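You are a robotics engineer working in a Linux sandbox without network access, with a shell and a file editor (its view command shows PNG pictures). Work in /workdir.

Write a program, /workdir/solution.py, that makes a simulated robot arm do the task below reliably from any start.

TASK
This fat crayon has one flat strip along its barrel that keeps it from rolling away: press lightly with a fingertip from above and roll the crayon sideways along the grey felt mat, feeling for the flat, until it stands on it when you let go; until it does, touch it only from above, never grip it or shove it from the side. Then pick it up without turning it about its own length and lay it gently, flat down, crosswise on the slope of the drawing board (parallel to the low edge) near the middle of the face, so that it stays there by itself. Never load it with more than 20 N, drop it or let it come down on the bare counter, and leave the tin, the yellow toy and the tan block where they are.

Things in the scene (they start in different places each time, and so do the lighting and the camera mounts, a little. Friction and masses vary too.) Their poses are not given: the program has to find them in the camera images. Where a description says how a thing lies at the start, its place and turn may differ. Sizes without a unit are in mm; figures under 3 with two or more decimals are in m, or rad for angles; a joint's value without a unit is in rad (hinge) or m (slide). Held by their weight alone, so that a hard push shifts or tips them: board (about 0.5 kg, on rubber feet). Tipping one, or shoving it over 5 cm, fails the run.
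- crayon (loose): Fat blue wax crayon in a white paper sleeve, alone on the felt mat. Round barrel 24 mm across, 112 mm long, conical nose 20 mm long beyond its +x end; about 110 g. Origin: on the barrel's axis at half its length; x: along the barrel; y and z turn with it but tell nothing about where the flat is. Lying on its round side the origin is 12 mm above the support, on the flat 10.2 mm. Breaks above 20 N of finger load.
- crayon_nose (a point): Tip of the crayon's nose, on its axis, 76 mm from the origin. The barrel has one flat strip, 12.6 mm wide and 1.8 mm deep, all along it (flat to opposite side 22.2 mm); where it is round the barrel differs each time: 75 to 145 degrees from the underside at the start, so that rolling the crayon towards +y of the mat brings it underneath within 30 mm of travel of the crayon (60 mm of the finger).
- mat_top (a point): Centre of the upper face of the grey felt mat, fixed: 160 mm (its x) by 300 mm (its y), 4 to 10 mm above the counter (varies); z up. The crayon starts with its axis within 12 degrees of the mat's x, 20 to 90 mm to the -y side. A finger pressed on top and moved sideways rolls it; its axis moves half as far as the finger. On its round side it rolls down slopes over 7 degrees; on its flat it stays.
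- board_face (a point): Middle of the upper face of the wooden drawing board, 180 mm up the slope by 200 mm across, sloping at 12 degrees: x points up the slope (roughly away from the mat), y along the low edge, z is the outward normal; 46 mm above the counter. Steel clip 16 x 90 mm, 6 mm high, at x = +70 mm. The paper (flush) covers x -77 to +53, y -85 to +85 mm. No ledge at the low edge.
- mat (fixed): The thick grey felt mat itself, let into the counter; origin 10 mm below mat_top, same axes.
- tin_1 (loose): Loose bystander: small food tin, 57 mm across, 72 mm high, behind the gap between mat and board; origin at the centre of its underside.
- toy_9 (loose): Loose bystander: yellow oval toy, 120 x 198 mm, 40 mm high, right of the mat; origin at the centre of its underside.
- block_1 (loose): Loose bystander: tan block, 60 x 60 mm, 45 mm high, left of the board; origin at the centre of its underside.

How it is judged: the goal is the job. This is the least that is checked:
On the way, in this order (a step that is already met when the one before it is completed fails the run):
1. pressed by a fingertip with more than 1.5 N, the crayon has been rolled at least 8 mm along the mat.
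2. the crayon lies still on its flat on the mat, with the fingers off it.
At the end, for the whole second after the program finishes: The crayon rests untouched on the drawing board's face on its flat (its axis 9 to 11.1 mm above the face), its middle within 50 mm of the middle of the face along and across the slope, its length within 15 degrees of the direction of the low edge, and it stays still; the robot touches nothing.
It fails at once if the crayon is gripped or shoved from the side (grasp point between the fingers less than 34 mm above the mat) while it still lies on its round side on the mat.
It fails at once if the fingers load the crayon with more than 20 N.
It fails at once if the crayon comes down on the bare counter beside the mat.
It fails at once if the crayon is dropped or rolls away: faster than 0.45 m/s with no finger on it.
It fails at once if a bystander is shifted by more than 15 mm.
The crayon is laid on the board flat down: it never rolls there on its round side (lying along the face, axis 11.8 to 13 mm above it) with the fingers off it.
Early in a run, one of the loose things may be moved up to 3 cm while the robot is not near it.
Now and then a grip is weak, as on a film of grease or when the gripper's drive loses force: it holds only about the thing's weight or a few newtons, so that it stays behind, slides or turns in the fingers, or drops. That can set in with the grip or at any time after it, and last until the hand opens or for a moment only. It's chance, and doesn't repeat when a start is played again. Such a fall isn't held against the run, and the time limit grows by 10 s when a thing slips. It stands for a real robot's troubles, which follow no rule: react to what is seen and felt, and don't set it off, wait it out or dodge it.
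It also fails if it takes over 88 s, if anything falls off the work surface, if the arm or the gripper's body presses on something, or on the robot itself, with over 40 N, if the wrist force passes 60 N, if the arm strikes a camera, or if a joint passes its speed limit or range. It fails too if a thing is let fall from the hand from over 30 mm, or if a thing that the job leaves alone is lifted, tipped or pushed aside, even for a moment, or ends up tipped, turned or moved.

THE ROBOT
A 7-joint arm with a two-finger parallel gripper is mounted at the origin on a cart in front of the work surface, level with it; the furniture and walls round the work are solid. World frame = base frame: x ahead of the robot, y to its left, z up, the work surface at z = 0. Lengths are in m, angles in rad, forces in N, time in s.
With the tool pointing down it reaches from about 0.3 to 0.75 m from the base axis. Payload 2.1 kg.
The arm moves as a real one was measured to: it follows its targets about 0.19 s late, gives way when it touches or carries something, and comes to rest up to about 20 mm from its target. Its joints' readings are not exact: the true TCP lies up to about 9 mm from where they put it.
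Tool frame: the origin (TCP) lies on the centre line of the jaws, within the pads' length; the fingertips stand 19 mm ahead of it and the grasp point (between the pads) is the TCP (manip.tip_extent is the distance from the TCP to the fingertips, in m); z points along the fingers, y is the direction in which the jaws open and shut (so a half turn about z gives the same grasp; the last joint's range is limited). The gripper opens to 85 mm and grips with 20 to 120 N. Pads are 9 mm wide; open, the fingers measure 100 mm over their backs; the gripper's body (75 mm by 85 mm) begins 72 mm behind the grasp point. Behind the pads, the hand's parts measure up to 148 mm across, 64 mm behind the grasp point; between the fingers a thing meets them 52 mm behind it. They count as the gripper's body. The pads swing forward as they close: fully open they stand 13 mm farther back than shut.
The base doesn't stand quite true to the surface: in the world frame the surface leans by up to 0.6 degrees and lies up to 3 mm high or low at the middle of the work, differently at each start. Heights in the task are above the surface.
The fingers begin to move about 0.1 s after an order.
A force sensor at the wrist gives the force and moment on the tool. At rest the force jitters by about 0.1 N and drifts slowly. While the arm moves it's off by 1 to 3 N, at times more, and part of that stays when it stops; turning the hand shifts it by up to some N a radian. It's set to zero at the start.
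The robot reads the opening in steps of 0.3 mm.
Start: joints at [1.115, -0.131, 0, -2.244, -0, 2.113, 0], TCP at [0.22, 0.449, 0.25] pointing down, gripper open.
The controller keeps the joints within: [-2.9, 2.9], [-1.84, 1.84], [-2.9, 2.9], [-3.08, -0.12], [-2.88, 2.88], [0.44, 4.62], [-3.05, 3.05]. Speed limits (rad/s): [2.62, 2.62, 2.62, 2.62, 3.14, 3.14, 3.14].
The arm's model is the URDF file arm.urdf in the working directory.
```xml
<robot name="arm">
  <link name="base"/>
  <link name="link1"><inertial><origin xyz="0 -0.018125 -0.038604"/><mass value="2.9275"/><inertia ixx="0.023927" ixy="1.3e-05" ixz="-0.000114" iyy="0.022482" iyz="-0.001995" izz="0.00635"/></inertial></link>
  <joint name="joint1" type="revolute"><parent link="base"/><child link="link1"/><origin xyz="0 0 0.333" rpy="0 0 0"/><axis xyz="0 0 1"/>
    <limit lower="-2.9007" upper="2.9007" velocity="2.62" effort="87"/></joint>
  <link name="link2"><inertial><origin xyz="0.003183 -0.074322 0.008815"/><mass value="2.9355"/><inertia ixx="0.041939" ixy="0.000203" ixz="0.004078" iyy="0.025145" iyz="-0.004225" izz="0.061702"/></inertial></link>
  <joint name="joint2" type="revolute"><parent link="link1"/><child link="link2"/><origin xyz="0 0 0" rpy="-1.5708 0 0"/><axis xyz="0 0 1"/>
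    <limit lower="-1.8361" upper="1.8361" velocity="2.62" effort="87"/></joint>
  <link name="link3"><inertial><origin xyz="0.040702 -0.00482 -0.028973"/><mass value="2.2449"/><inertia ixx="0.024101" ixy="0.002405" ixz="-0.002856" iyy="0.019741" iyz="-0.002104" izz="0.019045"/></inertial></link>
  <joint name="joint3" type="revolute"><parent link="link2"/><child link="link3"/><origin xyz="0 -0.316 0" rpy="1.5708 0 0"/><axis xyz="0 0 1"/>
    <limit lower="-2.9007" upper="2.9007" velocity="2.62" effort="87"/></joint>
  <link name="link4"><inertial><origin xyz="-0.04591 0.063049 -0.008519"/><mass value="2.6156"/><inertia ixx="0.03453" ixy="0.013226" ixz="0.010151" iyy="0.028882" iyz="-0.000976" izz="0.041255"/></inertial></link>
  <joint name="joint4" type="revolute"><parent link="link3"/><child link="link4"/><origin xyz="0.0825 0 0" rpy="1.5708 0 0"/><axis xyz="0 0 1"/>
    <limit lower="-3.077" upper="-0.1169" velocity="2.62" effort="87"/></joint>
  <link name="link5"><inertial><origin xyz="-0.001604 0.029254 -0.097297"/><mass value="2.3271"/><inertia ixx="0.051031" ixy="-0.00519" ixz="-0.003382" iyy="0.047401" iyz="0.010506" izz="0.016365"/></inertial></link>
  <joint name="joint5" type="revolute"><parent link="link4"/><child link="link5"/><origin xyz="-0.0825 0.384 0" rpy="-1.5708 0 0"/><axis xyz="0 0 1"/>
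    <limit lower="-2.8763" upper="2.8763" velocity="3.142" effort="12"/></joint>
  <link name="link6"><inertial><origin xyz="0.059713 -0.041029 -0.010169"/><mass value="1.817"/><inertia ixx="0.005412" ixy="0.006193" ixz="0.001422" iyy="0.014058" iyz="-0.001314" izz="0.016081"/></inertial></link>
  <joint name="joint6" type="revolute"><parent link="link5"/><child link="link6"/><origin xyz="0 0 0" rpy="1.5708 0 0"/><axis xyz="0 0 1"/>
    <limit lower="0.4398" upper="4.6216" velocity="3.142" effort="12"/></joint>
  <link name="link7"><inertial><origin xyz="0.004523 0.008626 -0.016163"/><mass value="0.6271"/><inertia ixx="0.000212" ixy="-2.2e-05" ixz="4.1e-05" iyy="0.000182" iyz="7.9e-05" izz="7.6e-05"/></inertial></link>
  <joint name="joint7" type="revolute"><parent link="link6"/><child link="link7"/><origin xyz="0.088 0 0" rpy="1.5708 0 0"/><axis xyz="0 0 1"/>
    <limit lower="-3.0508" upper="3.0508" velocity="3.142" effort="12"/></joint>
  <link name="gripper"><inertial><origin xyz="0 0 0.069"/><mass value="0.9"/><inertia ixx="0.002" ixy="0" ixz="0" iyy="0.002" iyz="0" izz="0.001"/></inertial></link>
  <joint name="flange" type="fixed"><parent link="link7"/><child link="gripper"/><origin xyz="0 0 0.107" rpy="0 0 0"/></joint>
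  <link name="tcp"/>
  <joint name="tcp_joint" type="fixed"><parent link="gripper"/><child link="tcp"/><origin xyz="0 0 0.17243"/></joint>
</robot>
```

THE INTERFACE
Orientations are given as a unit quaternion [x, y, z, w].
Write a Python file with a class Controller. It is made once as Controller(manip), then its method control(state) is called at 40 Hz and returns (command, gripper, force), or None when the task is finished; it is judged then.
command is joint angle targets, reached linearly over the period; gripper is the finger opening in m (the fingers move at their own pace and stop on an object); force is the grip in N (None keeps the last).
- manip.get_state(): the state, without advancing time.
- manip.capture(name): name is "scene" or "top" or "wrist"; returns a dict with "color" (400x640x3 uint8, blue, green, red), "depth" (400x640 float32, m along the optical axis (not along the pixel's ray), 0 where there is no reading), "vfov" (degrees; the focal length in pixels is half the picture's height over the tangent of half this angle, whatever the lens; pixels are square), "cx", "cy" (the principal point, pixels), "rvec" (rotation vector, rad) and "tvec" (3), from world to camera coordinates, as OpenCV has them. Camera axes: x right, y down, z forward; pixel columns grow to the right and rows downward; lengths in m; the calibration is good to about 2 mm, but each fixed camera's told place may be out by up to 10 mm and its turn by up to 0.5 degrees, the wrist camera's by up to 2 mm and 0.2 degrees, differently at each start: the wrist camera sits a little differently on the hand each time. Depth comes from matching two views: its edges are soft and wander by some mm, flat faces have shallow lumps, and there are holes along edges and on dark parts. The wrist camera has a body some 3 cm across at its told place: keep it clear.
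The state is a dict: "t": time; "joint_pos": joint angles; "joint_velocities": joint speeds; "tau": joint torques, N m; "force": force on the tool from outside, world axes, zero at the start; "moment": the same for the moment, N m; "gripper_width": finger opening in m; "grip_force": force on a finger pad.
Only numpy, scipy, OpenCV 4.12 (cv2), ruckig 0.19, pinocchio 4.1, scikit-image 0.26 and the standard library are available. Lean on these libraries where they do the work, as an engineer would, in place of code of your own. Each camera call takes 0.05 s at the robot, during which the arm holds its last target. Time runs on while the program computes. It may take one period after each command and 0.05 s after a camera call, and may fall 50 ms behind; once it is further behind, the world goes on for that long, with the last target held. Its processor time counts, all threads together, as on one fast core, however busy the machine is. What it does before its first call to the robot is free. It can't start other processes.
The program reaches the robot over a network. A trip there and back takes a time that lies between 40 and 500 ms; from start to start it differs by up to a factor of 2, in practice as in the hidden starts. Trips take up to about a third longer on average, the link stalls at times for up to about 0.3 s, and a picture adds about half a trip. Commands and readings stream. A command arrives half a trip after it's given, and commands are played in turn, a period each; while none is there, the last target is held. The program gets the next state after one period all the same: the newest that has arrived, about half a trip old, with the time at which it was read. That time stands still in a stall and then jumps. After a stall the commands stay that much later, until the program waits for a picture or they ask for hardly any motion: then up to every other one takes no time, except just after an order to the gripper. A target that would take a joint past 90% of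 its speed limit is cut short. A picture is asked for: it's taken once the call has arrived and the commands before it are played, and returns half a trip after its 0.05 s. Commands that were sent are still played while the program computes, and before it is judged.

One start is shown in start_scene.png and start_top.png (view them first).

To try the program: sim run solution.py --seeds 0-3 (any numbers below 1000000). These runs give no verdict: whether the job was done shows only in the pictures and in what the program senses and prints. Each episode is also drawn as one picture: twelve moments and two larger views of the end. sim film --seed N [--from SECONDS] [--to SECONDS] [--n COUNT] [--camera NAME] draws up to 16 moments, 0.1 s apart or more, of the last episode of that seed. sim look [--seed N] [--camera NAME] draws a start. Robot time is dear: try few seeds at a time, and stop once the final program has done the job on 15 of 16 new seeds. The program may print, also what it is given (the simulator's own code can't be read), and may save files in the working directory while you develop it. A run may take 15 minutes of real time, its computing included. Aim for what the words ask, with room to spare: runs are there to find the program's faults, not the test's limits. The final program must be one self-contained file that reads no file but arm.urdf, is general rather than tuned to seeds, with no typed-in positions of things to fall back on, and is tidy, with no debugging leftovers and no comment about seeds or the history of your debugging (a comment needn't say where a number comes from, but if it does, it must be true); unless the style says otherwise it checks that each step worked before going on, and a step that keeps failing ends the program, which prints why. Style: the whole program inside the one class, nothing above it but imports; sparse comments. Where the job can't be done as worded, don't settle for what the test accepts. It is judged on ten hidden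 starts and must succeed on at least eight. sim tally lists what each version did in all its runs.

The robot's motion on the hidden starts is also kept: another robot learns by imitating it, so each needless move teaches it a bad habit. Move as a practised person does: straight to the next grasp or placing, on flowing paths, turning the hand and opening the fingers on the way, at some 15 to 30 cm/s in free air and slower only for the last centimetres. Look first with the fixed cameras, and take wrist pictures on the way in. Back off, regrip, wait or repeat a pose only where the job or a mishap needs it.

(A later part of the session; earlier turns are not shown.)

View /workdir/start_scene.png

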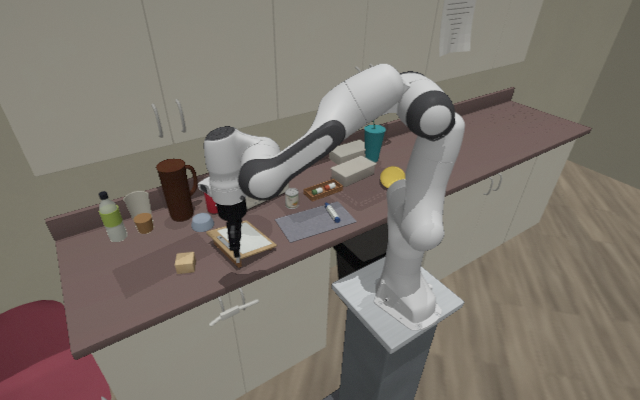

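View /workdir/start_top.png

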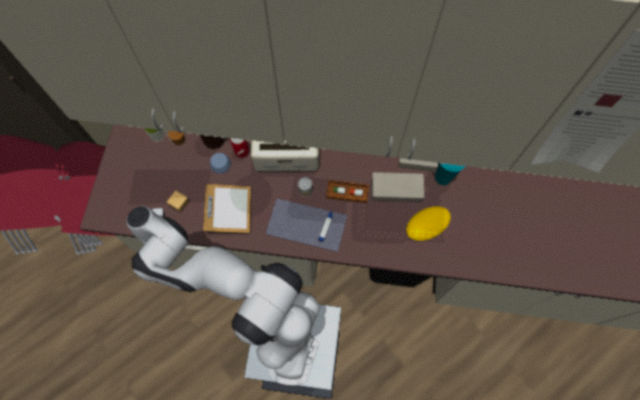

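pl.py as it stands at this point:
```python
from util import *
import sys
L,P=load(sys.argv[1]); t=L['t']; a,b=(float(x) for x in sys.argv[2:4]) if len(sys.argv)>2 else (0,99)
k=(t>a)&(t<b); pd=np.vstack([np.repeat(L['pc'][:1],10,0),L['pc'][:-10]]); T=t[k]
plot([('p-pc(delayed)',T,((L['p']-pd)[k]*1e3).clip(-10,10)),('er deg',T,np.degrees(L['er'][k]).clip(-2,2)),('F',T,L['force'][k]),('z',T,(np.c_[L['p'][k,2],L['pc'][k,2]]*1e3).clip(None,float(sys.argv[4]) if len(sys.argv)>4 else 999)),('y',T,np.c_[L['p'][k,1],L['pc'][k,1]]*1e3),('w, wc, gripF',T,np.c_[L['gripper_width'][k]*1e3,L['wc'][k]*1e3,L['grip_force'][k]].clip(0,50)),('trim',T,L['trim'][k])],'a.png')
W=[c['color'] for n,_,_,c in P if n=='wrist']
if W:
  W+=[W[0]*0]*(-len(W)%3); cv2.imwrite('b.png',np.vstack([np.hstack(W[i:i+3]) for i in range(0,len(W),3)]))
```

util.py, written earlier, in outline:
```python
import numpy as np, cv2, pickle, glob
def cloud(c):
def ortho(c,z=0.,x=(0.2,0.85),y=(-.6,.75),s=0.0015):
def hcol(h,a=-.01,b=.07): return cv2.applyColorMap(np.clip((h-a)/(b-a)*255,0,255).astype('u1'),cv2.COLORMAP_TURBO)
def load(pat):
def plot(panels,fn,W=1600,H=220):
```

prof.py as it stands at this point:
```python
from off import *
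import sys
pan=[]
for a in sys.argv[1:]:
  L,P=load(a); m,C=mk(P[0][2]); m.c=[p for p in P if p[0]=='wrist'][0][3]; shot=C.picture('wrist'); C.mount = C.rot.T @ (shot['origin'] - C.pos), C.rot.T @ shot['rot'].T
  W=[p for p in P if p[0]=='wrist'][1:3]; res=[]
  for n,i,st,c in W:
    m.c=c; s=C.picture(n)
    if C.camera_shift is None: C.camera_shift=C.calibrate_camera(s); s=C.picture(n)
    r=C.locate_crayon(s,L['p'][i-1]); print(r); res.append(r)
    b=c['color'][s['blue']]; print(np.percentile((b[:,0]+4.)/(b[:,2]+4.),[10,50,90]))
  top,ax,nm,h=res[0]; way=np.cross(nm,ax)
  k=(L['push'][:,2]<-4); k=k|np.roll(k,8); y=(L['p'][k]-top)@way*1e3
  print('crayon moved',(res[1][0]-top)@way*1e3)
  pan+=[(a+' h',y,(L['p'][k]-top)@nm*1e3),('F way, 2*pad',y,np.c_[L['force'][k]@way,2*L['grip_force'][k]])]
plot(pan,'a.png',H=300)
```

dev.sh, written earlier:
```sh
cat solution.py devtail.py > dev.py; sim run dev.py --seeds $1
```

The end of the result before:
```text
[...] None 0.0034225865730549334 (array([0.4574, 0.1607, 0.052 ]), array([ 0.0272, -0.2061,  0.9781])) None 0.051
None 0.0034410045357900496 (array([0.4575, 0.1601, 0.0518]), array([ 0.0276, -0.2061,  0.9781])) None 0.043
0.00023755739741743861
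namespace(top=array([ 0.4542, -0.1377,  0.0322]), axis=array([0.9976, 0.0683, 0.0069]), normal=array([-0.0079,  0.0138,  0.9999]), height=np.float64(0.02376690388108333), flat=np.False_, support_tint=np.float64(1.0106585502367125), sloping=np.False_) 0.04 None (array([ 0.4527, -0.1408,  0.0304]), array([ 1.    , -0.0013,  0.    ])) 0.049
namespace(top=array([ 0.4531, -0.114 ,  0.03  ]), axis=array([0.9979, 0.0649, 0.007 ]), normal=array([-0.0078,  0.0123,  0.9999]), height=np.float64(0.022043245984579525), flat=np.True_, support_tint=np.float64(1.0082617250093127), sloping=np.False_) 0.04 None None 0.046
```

```bash
cd /workdir; bash dev.sh 2-5
```

```text
seed 2: ran (34.43 s, 0.16 s of it while the program computed)
  peaks (forces smoothed over 0.04 s; joint_speed as a share of its limit): {'wrist_N': 9.65, 'joint_speed': 0.28}
  printed:
    e_24995_1425
      t=3.7 crayon (array([ 0.4643, -0.1515,  0.0334]), array([ 0.9583, -0.2852,  0.0168]), 'h=23.71 tint=0.97', np.False_) shift 1.9
      t=8.4 crayon (array([ 0.4697, -0.1318,  0.0316]), array([ 0.9596, -0.2809,  0.0175]), 'h=21.97 tint=0.97', np.False_) shift 1.9
    Stroke: the finger sank 0.0 mm, the crayon stands 22.0 mm high.
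      board [0.4809 0.303  0.046 ] [-0.001  -0.2079  0.9781] -> [0.49   0.3049 0.0504] [-0.0116 -0.2076  0.9781]
      overhang 3.5 pad 7.5
      t=15.8 crayon (array([0.4888, 0.3004, 0.0713]), array([ 0.9982, -0.0568,  0.021 ]), 'h=21.46 tint=1.07', np.True_) shift 1.9
      overhang 3.5 pad 7.8
      t=16.8 crayon (array([0.4888, 0.3004, 0.0711]), array([ 0.9983, -0.0544,  0.0198]), 'h=21.41 tint=1.07', np.True_) shift 1.9
      overhang 3.4 pad 7.5
      t=23.5 crayon (array([ 0.4651, -0.152 ,  0.0316]), array([ 0.9596, -0.2809,  0.0167]), 'h=21.94 tint=0.97', np.False_) shift 1.9
    The crayon is not in place; trying again.
      board [0.49   0.3049 0.0504] [-0.0116 -0.2076  0.9781] -> [0.4899 0.3049 0.0503] [-0.011  -0.2076  0.9781]
      overhang 3.3 pad 7.5
      t=30.6 crayon (array([0.4868, 0.3012, 0.0713]), array([ 0.9984, -0.0528,  0.0186]), 'h=21.54 tint=1.07', np.True_) shift 1.9
      t=32.6 crayon (array([0.4884, 0.3008, 0.0714]), array([ 0.9985, -0.0503,  0.0233]), 'h=21.56 tint=1.07', np.True_) shift 1.9
    The crayon rests on its flat on the board.
seed 3: ran (23.5 s, 0.07 s of it while the program computed)
  peaks (forces smoothed over 0.04 s; joint_speed as a share of its limit): {'wrist_N': 8.89, 'joint_speed': 0.31}
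  printed:
    e_24995_1427
      t=4.0 crayon (array([ 0.4258, -0.2304,  0.0319]), array([ 0.9919, -0.1246,  0.023 ]), 'h=23.72 tint=0.98', np.False_) shift 1.7
      t=8.5 crayon (array([ 0.4278, -0.2129,  0.0319]), array([ 0.9921, -0.1226,  0.0255]), 'h=23.78 tint=0.98', np.False_) shift 1.7
    Stroke: the finger sank 0.0 mm, the crayon stands 23.8 mm high.
      t=11.9 crayon (array([ 0.4296, -0.2026,  0.0303]), array([ 0.9922, -0.122 ,  0.0251]), 'h=21.99 tint=0.98', np.False_) shift 1.7
    Stroke: the finger sank 1.5 mm, the crayon stands 22.0 mm high.
      board [0.4288 0.2248 0.046 ] [-0.0098 -0.2077  0.9781] -> [0.4551 0.2226 0.0474] [-0.0117 -0.2076  0.9781]
      overhang 3.6 pad 7.5
      t=19.1 crayon (array([0.4529, 0.2185, 0.0678]), array([ 0.9978, -0.0608,  0.026 ]), 'h=21.49 tint=1.10', np.True_) shift 1.7
      overhang 3.5 pad 7.8
      t=20.1 crayon (array([0.4528, 0.2185, 0.0679]), array([ 0.9979, -0.0598,  0.0263]), 'h=21.59 tint=1.10', np.True_) shift 1.7
      t=21.7 crayon (array([0.4543, 0.218 , 0.0679]), array([ 0.9977, -0.0618,  0.0283]), 'h=21.52 tint=1.08', np.True_) shift 1.7
    The crayon rests on its flat on the board.
seed 4: ran (23.77 s, 0.09 s of it while the program computed)
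  peaks (forces smoothed over 0.04 s; joint_speed as a share of its limit): {'wrist_N': 11.18, 'joint_speed': 0.31}
  printed:
    e_24995_1429
      t=4.0 crayon (array([ 0.4368, -0.2705,  0.0386]), array([ 0.9729, -0.2308,  0.0118]), 'h=23.71 tint=0.96', np.False_) shift 1.7
      t=8.5 crayon (array([ 0.4409, -0.2536,  0.0383]), array([ 0.9727, -0.232 ,  0.0094]), 'h=23.76 tint=0.96', np.False_) shift 1.7
    Stroke: the finger sank 0.0 mm, the crayon stands 23.8 mm high.
      t=11.9 crayon (array([ 0.444 , -0.2419,  0.0366]), array([ 0.9726, -0.2322,  0.0126]), 'h=21.97 tint=0.96', np.False_) shift 1.7
    Stroke: the finger sank 1.4 mm, the crayon stands 22.0 mm high.
      board [0.426  0.2057 0.046 ] [-0.0246 -0.2065  0.9781] -> [0.4524 0.1971 0.0504] [-0.0112 -0.2076  0.9781]
      overhang 3.0 pad 7.6
      t=19.2 crayon (array([0.4506, 0.1934, 0.0705]), array([ 0.9986, -0.0529,  0.0056]), 'h=21.45 tint=1.05', np.True_) shift 1.7
      overhang 3.1 pad 8.9
      t=20.3 crayon (array([0.4506, 0.1934, 0.0708]), array([ 0.9985, -0.0523,  0.0132]), 'h=21.51 tint=1.05', np.True_) shift 1.7
      t=22.0 crayon (array([0.4518, 0.193 , 0.0708]), array([ 0.9985, -0.0532,  0.0161]), 'h=21.57 tint=1.05', np.True_) shift 1.7
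    The crayon rests on its flat on the board.
seed 5: ran (54.15 s, 0.68 s of it while the program computed)
  peaks (forces smoothed over 0.04 s; joint_speed as a share of its limit): {'wrist_N': 10.37, 'joint_speed': 0.32}
  printed:
    e_24995_1431
      t=4.3 crayon (array([ 0.4146, -0.2602,  0.0298]), array([ 0.9717, -0.2358,  0.0124]), 'h=23.76 tint=0.98', np.False_) shift 2.4
      t=8.7 crayon (array([ 0.4187, -0.2433,  0.028 ]), array([ 0.9712, -0.2379,  0.0108]), 'h=21.98 tint=0.98', np.False_) shift 2.4
    Stroke: the finger sank 1.1 mm, the crayon stands 22.0 mm high.
      board [0.4391 0.1696 0.046 ] [-0.0188 -0.2071  0.9781] -> [0.4111 0.1809 0.0478] [-0.0125 -0.2075  0.9781]
      overhang 2.6 pad 7.6
      t=16.0 crayon (array([0.4088, 0.1766, 0.069 ]), array([ 0.998 , -0.0614,  0.0132]), 'h=21.52 tint=1.14', np.True_) shift 2.4
      t=17.8 crayon (array([0.4103, 0.1762, 0.0691]), array([ 0.998 , -0.0619,  0.0158]), 'h=21.49 tint=1.13', np.True_) shift 2.4
    The crayon is not in place; trying again.
      overhang 2.5 pad 7.6
      t=26.0 crayon (array([ 0.4135, -0.2613,  0.0279]), array([ 0.971 , -0.2387,  0.0109]), 'h=22.00 tint=0.98', np.False_) shift 2.4
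    The crayon is not in place; trying again.
      board [0.4111 0.1809 0.0478] [-0.0125 -0.2075  0.9781] -> [0.4108 0.1813 0.0482] [-0.0109 -0.2076  0.9781]
      overhang 2.1 pad 7.6
      t=33.3 crayon (array([0.4093, 0.1772, 0.0691]), array([ 0.9983, -0.0566,  0.0128]), 'h=21.51 tint=1.14', np.True_) shift 2.4
      t=35.0 crayon (array([0.4108, 0.1769, 0.0693]), array([ 0.9984, -0.0534,  0.018 ]), 'h=21.48 tint=1.13', np.True_) shift 2.4
    The crayon is not in place; trying again.
      overhang 2.6 pad 7.5
      t=43.4 crayon (array([ 0.4125, -0.2612,  0.0279]), array([ 0.9713, -0.2376,  0.0128]), 'h=21.99 tint=0.98', np.False_) shift 2.4
    The crayon is not in place; trying again.
      board [0.4108 0.1813 0.0482] [-0.0109 -0.2076  0.9781] -> [0.4105 0.1812 0.0482] [-0.0107 -0.2076  0.9781]
      overhang 2.7 pad 7.6
      t=50.5 crayon (array([0.4083, 0.1772, 0.0691]), array([ 0.9984, -0.0541,  0.0134]), 'h=21.55 tint=1.14', np.True_) shift 2.4
      t=52.3 crayon (array([0.4097, 0.1768, 0.0692]), array([ 0.9985, -0.0522,  0.0171]), 'h=21.48 tint=1.13', np.True_) shift 2.4
    The crayon is not in place; trying again.
    Stopped: the crayon could not be laid on the board
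seed 2 drawn, picture: /workdir/pics/film_12_2.png
seed 3 drawn, picture: /workdir/pics/film_12_3.png
seed 4 drawn, picture: /workdir/pics/film_12_4.png
seed 5 drawn, picture: /workdir/pics/film_12_5.png
4 run
```

```bash
cd /workdir; python3 pl.py 1429 3.5 22.5 75; cat > prof.py <<'E'
from util import *
import sys
pan=[]
for a in sys.argv[1:]:
  L,P=load(a); k=np.array(['stroke' in x for x in L['tag']]); idx=np.where(k)[0]
  for seg in np.split(idx,np.where(np.diff(idx)>1)[0]+1):
    s=np.arange(seg[0],min(seg[-1]+25,len(k))); c=s[L['grip_force'][s]>.2]; s=s[s>c[0]-12]; p0=L['p'][c[0]]; way=-L['R'][c[0]][:,1]
    pan.append((a+' dz*5, way/3, goal/3, load, Fway',L['t'][s],np.c_[((L['p'][s,2]-p0[2])*5e3).clip(-12,12),(L['p'][s]-p0)@way*333,(L['pc'][s]-p0)@way*333,2*L['grip_force'][s],(L['force'][s]-L['force'][s[:8]].mean(0))@way]))
plot(pan,'c.png',H=260)
E
python3 prof.py 1425 1427 1429 1431
```

View /workdir/a.png

View /workdir/c.png

View /workdir/pics/film_12_4.png

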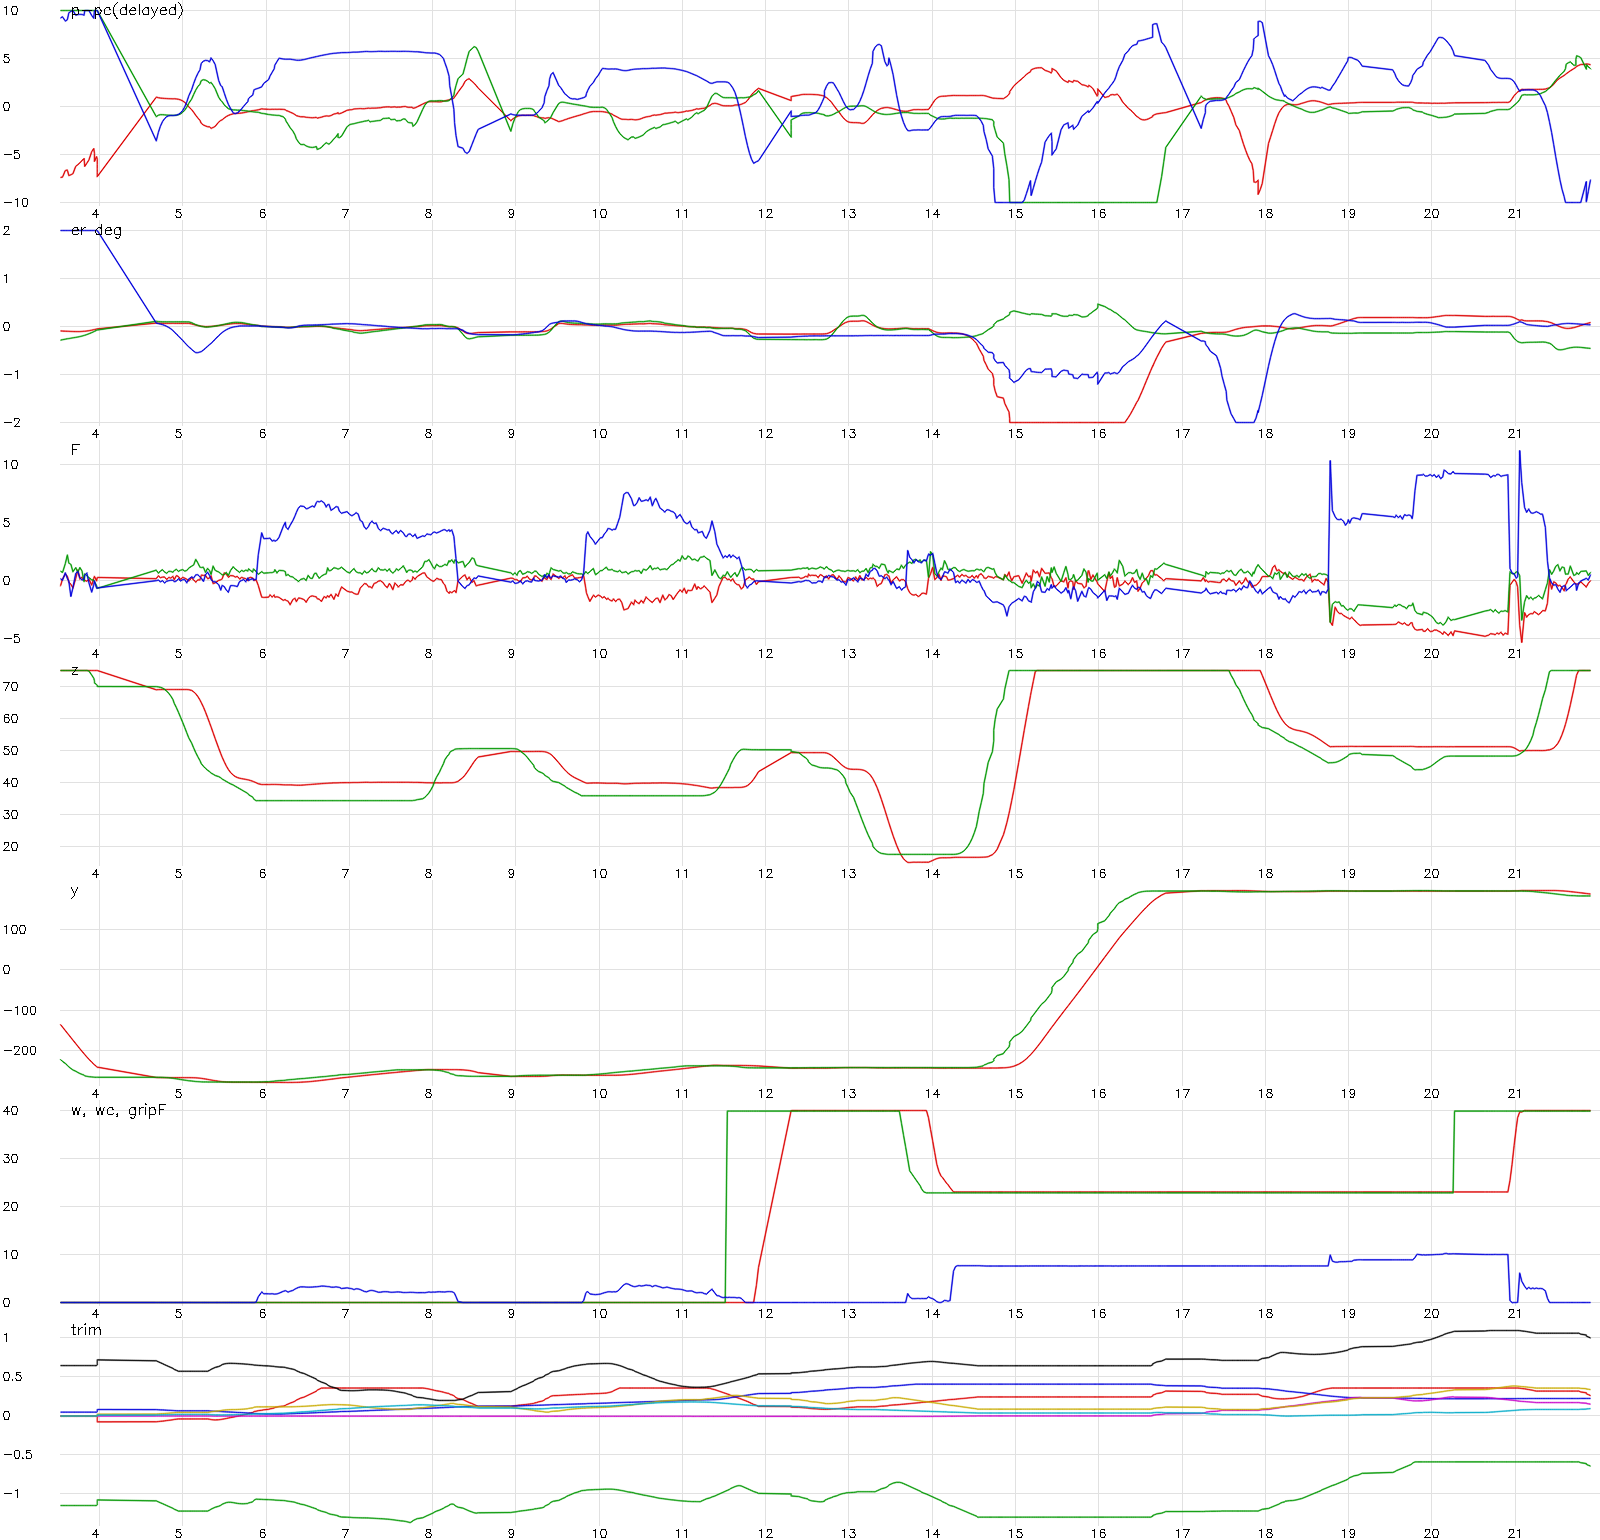

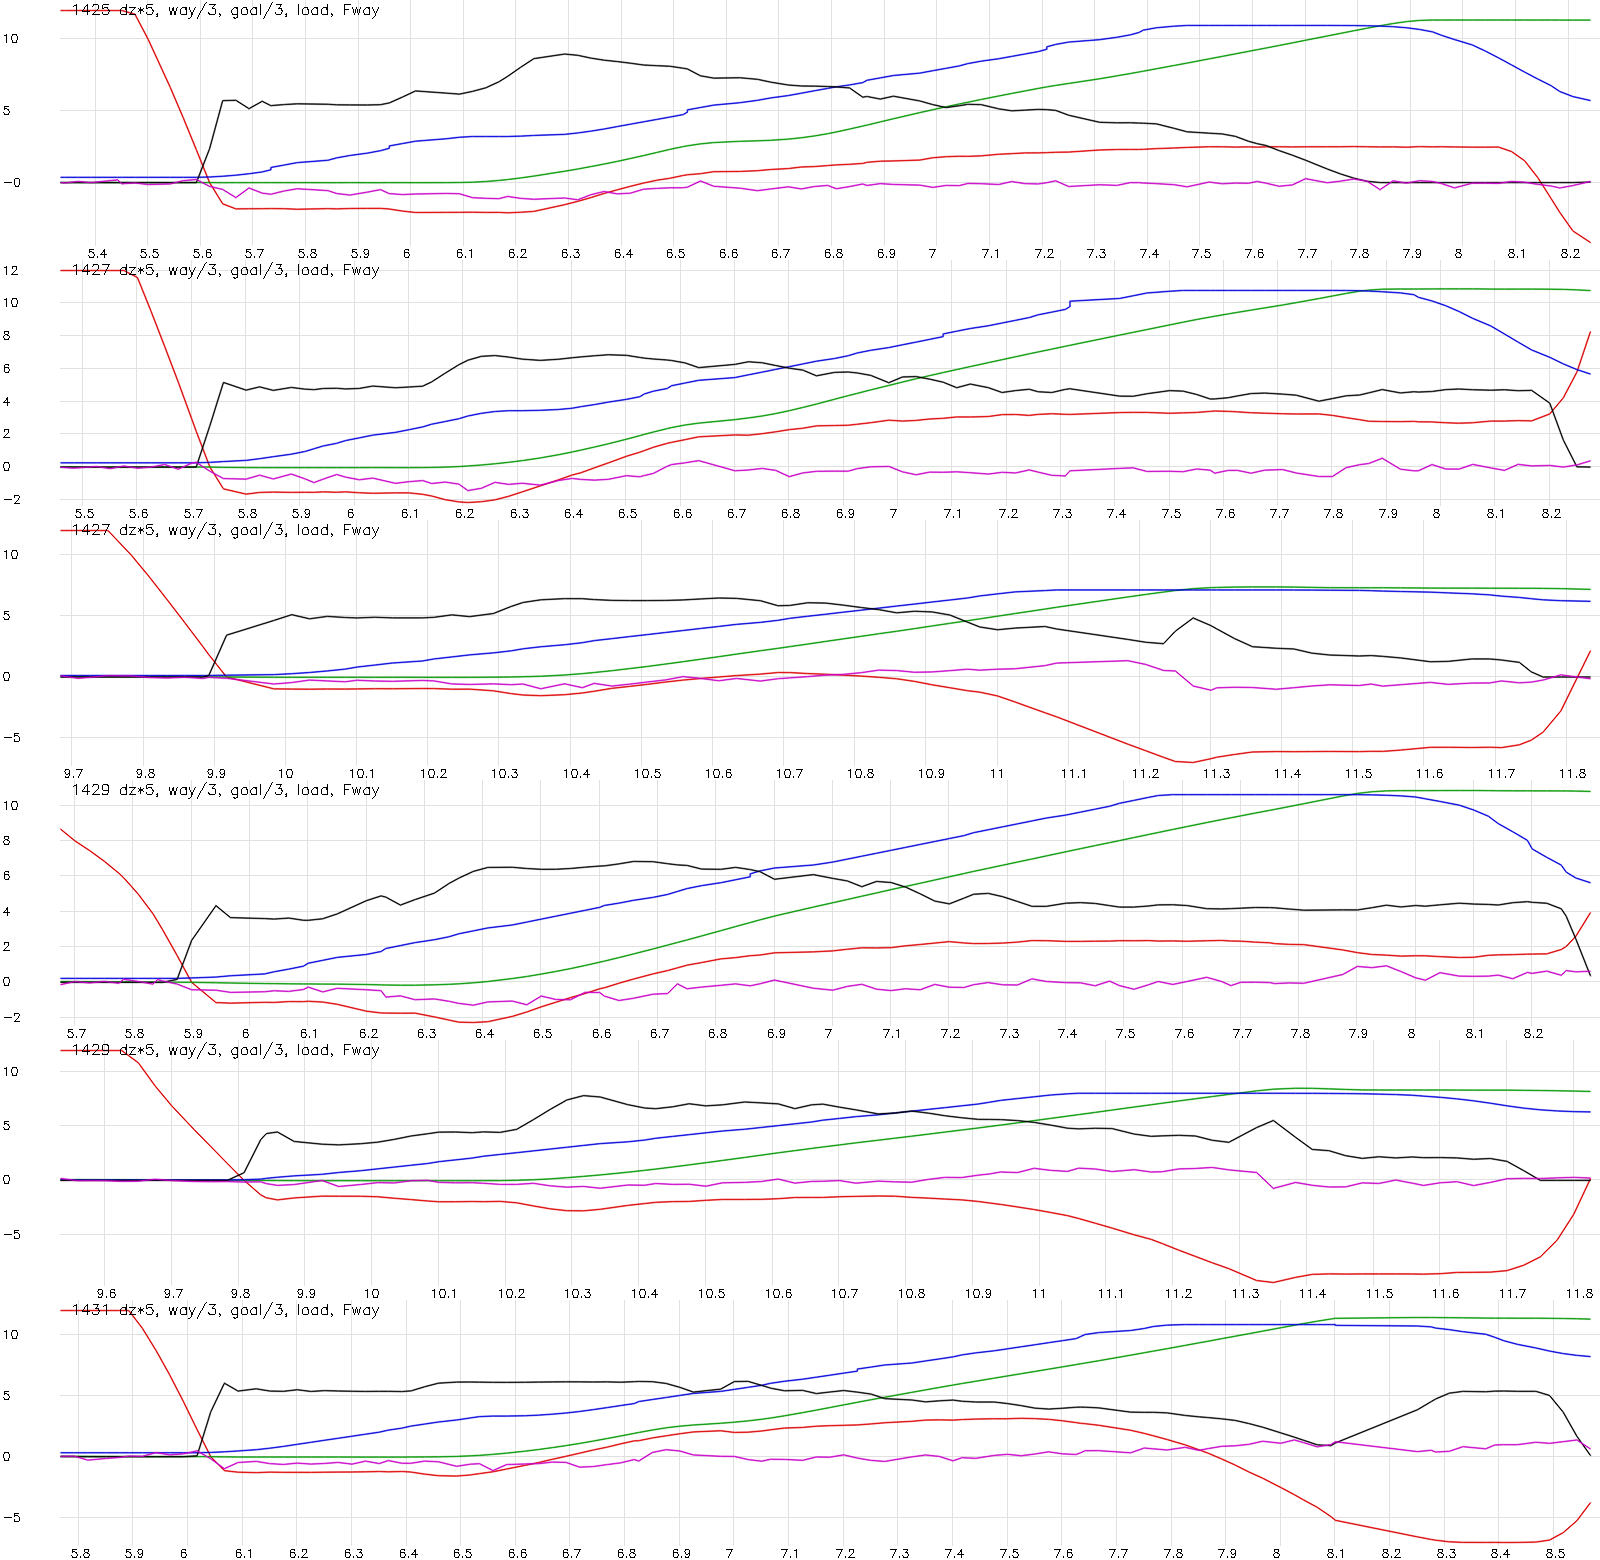

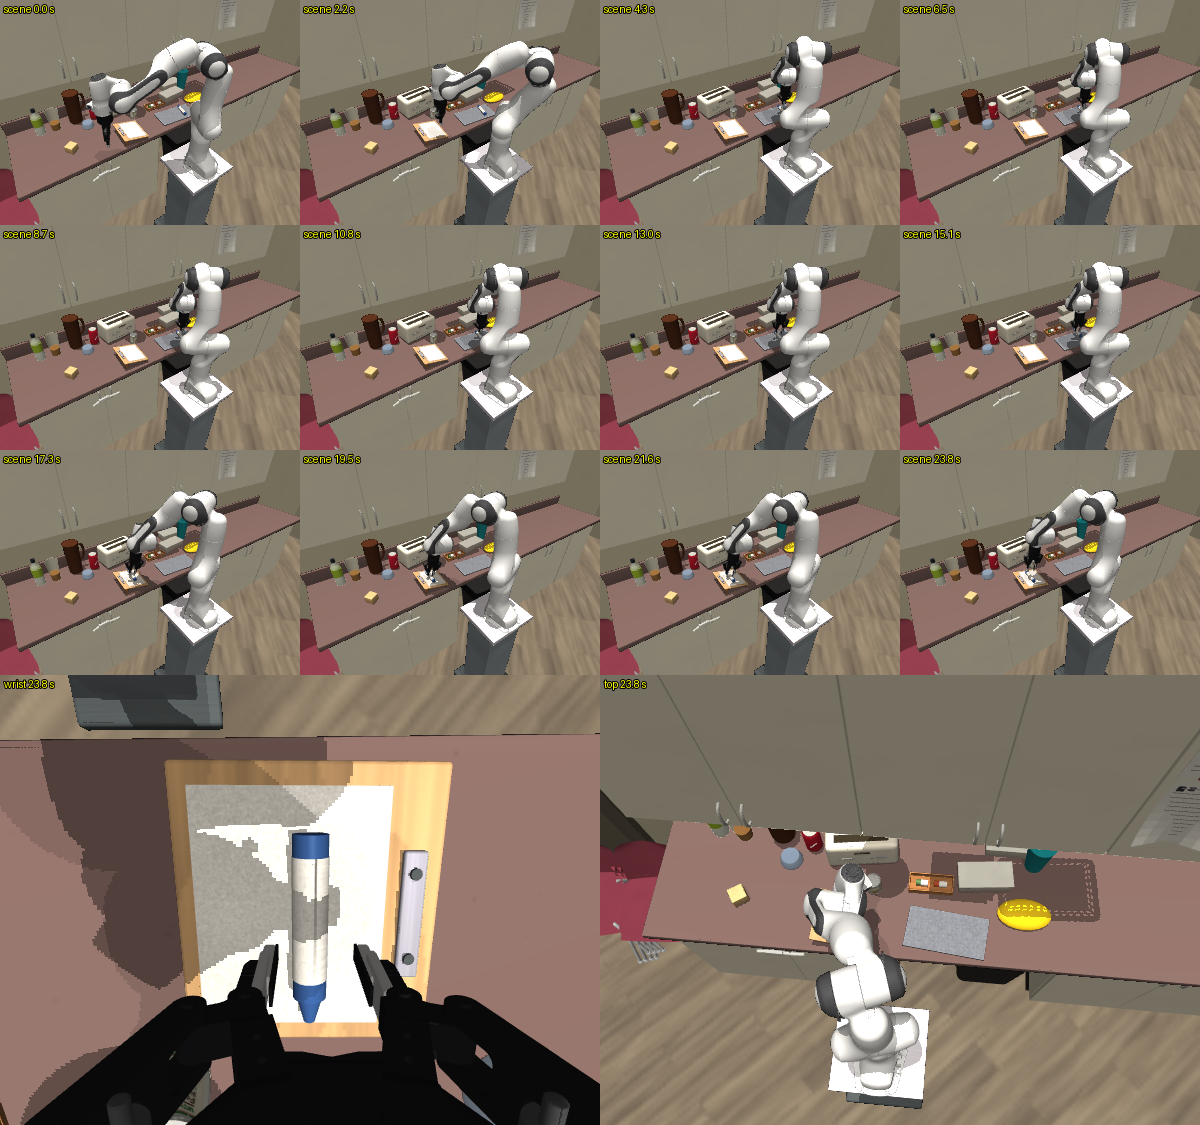

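```bash
cd /workdir; cat > id4.py <<'E'
from util import *
import pinocchio as pin, sys
from scipy.signal import savgol_filter as sg
np.set_printoptions(precision=3,suppress=True,linewidth=160)
m=pin.buildModelFromUrdf('arm.urdf');D=m.createData()
for a in sys.argv[1:]:
  L,P=load(a); t0,iu=np.unique(L['t'],return_index=True); t=np.arange(t0[0],t0[-1],.025); I=lambda X:np.array([np.interp(t,t0,x) for x in X[iu].T]).T
  gap=np.interp(t,t0[1:],np.diff(t0)); gap=np.convolve(gap>.06,np.ones(15),'same')==0
  q=I(L['joint_pos']); v=sg(q,7,3,deriv=1,delta=.025,axis=0); ac=sg(q,9,3,deriv=2,delta=.025,axis=0); tau=I(L['tau'])
  r=tau-np.array([pin.rnea(m,D,*x).copy() for x in zip(q,v,ac)]); g=I(L['grip_force'][:,None])[:,0]
  print(a,end=' ')
  for j in (0,1,3,5):
    k=(abs(v[:,j])>.02)&(g<.05)&gap
    A=np.c_[np.sign(v[k,j]),np.ones(k.sum()),ac[k,j],v[k,j]]; x=np.linalg.lstsq(A,r[k,j],rcond=None)[0]; print(x,np.std(A@x-r[k,j]).round(2),end=' ')
  print()
print(np.diag(pin.crba(m,D,q[300])), pin.crba(m,D,q[300])[3,1])
E
python3 id4.py 1228 1425 1427 1429 1431; python3 id3.py 1425 1427 1429 1431; python3 -c "
from util import *
L,P=load('1427'); k=(L['t']>12)&(L['t']<14.5); T=L['t'][k]
plot([('z',T,np.c_[L['p'][k,2],L['pc'][k,2]]*1e3)]+[(f'j{j+1} q qd qc',T,np.c_[L['joint_pos'][k,j],L['qd'][k,j],L['qc'][k,j]]) for j in (1,3,5)],'a.png')"
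```

View /workdir/a.png

```text
1228 [ 0.713 -0.028  0.218 -0.128] 0.03 [ 0.9   -1.046  0.492  0.228] 0.19 [ 0.992  0.733  0.127 -0.193] 0.05 [ 0.845 -0.012  0.042  0.057] 0.02 
1425 [ 0.829 -0.129  0.157 -0.441] 0.06 [ 1.095 -1.149  0.437  0.184] 0.19 [ 0.94   0.634  0.098 -0.253] 0.04 [ 0.851 -0.048  0.052 -0.059] 0.01 
1427 [ 0.763  0.011  0.072 -0.247] 0.08 [ 1.027 -1.186  0.462 -0.023] 0.16 [ 0.928  0.563  0.11  -0.323] 0.11 [ 0.867 -0.056  0.049 -0.039] 0.02 
1429 [0.607 0.07  0.408 0.084] 0.09 [ 0.884 -0.869  0.54   0.151] 0.2 [0.834 0.696 0.262 0.01 ] 0.08 [ 0.869 -0.033  0.045 -0.079] 0.01 
1431 [ 0.76  -0.171  0.227 -0.347] 0.06 [ 1.008 -1.014  0.404  0.215] 0.15 [ 0.936  0.612  0.135 -0.21 ] 0.13 [ 0.859 -0.03   0.05  -0.065] 0.02 
[1.307 1.771 1.193 1.156 0.034 0.068 0.001] -0.8785079711546129
  0.54 -0.98 | -0.29 -2.54 |  0.56   nan |  1.75 -0.13 |  0.87 -0.58 |  0.81 -0.81 |  0.45 -0.46 |
  0.79 -0.79 | -0.19 -2.62 |  0.06 -0.55 |  1.50 -0.21 |  0.84 -0.59 |  0.81 -0.84 |  0.45 -0.46 |
  0.78 -0.59 | -0.12 -2.33 |   nan   nan |  1.58 -0.02 |  0.85 -0.60 |  0.84 -0.82 |  0.44 -0.46 |
  0.55 -0.92 | -0.16 -2.23 |  0.62   nan |  1.66 -0.06 |  0.84 -0.62 |  0.85 -0.80 |  0.45 -0.45 |
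```

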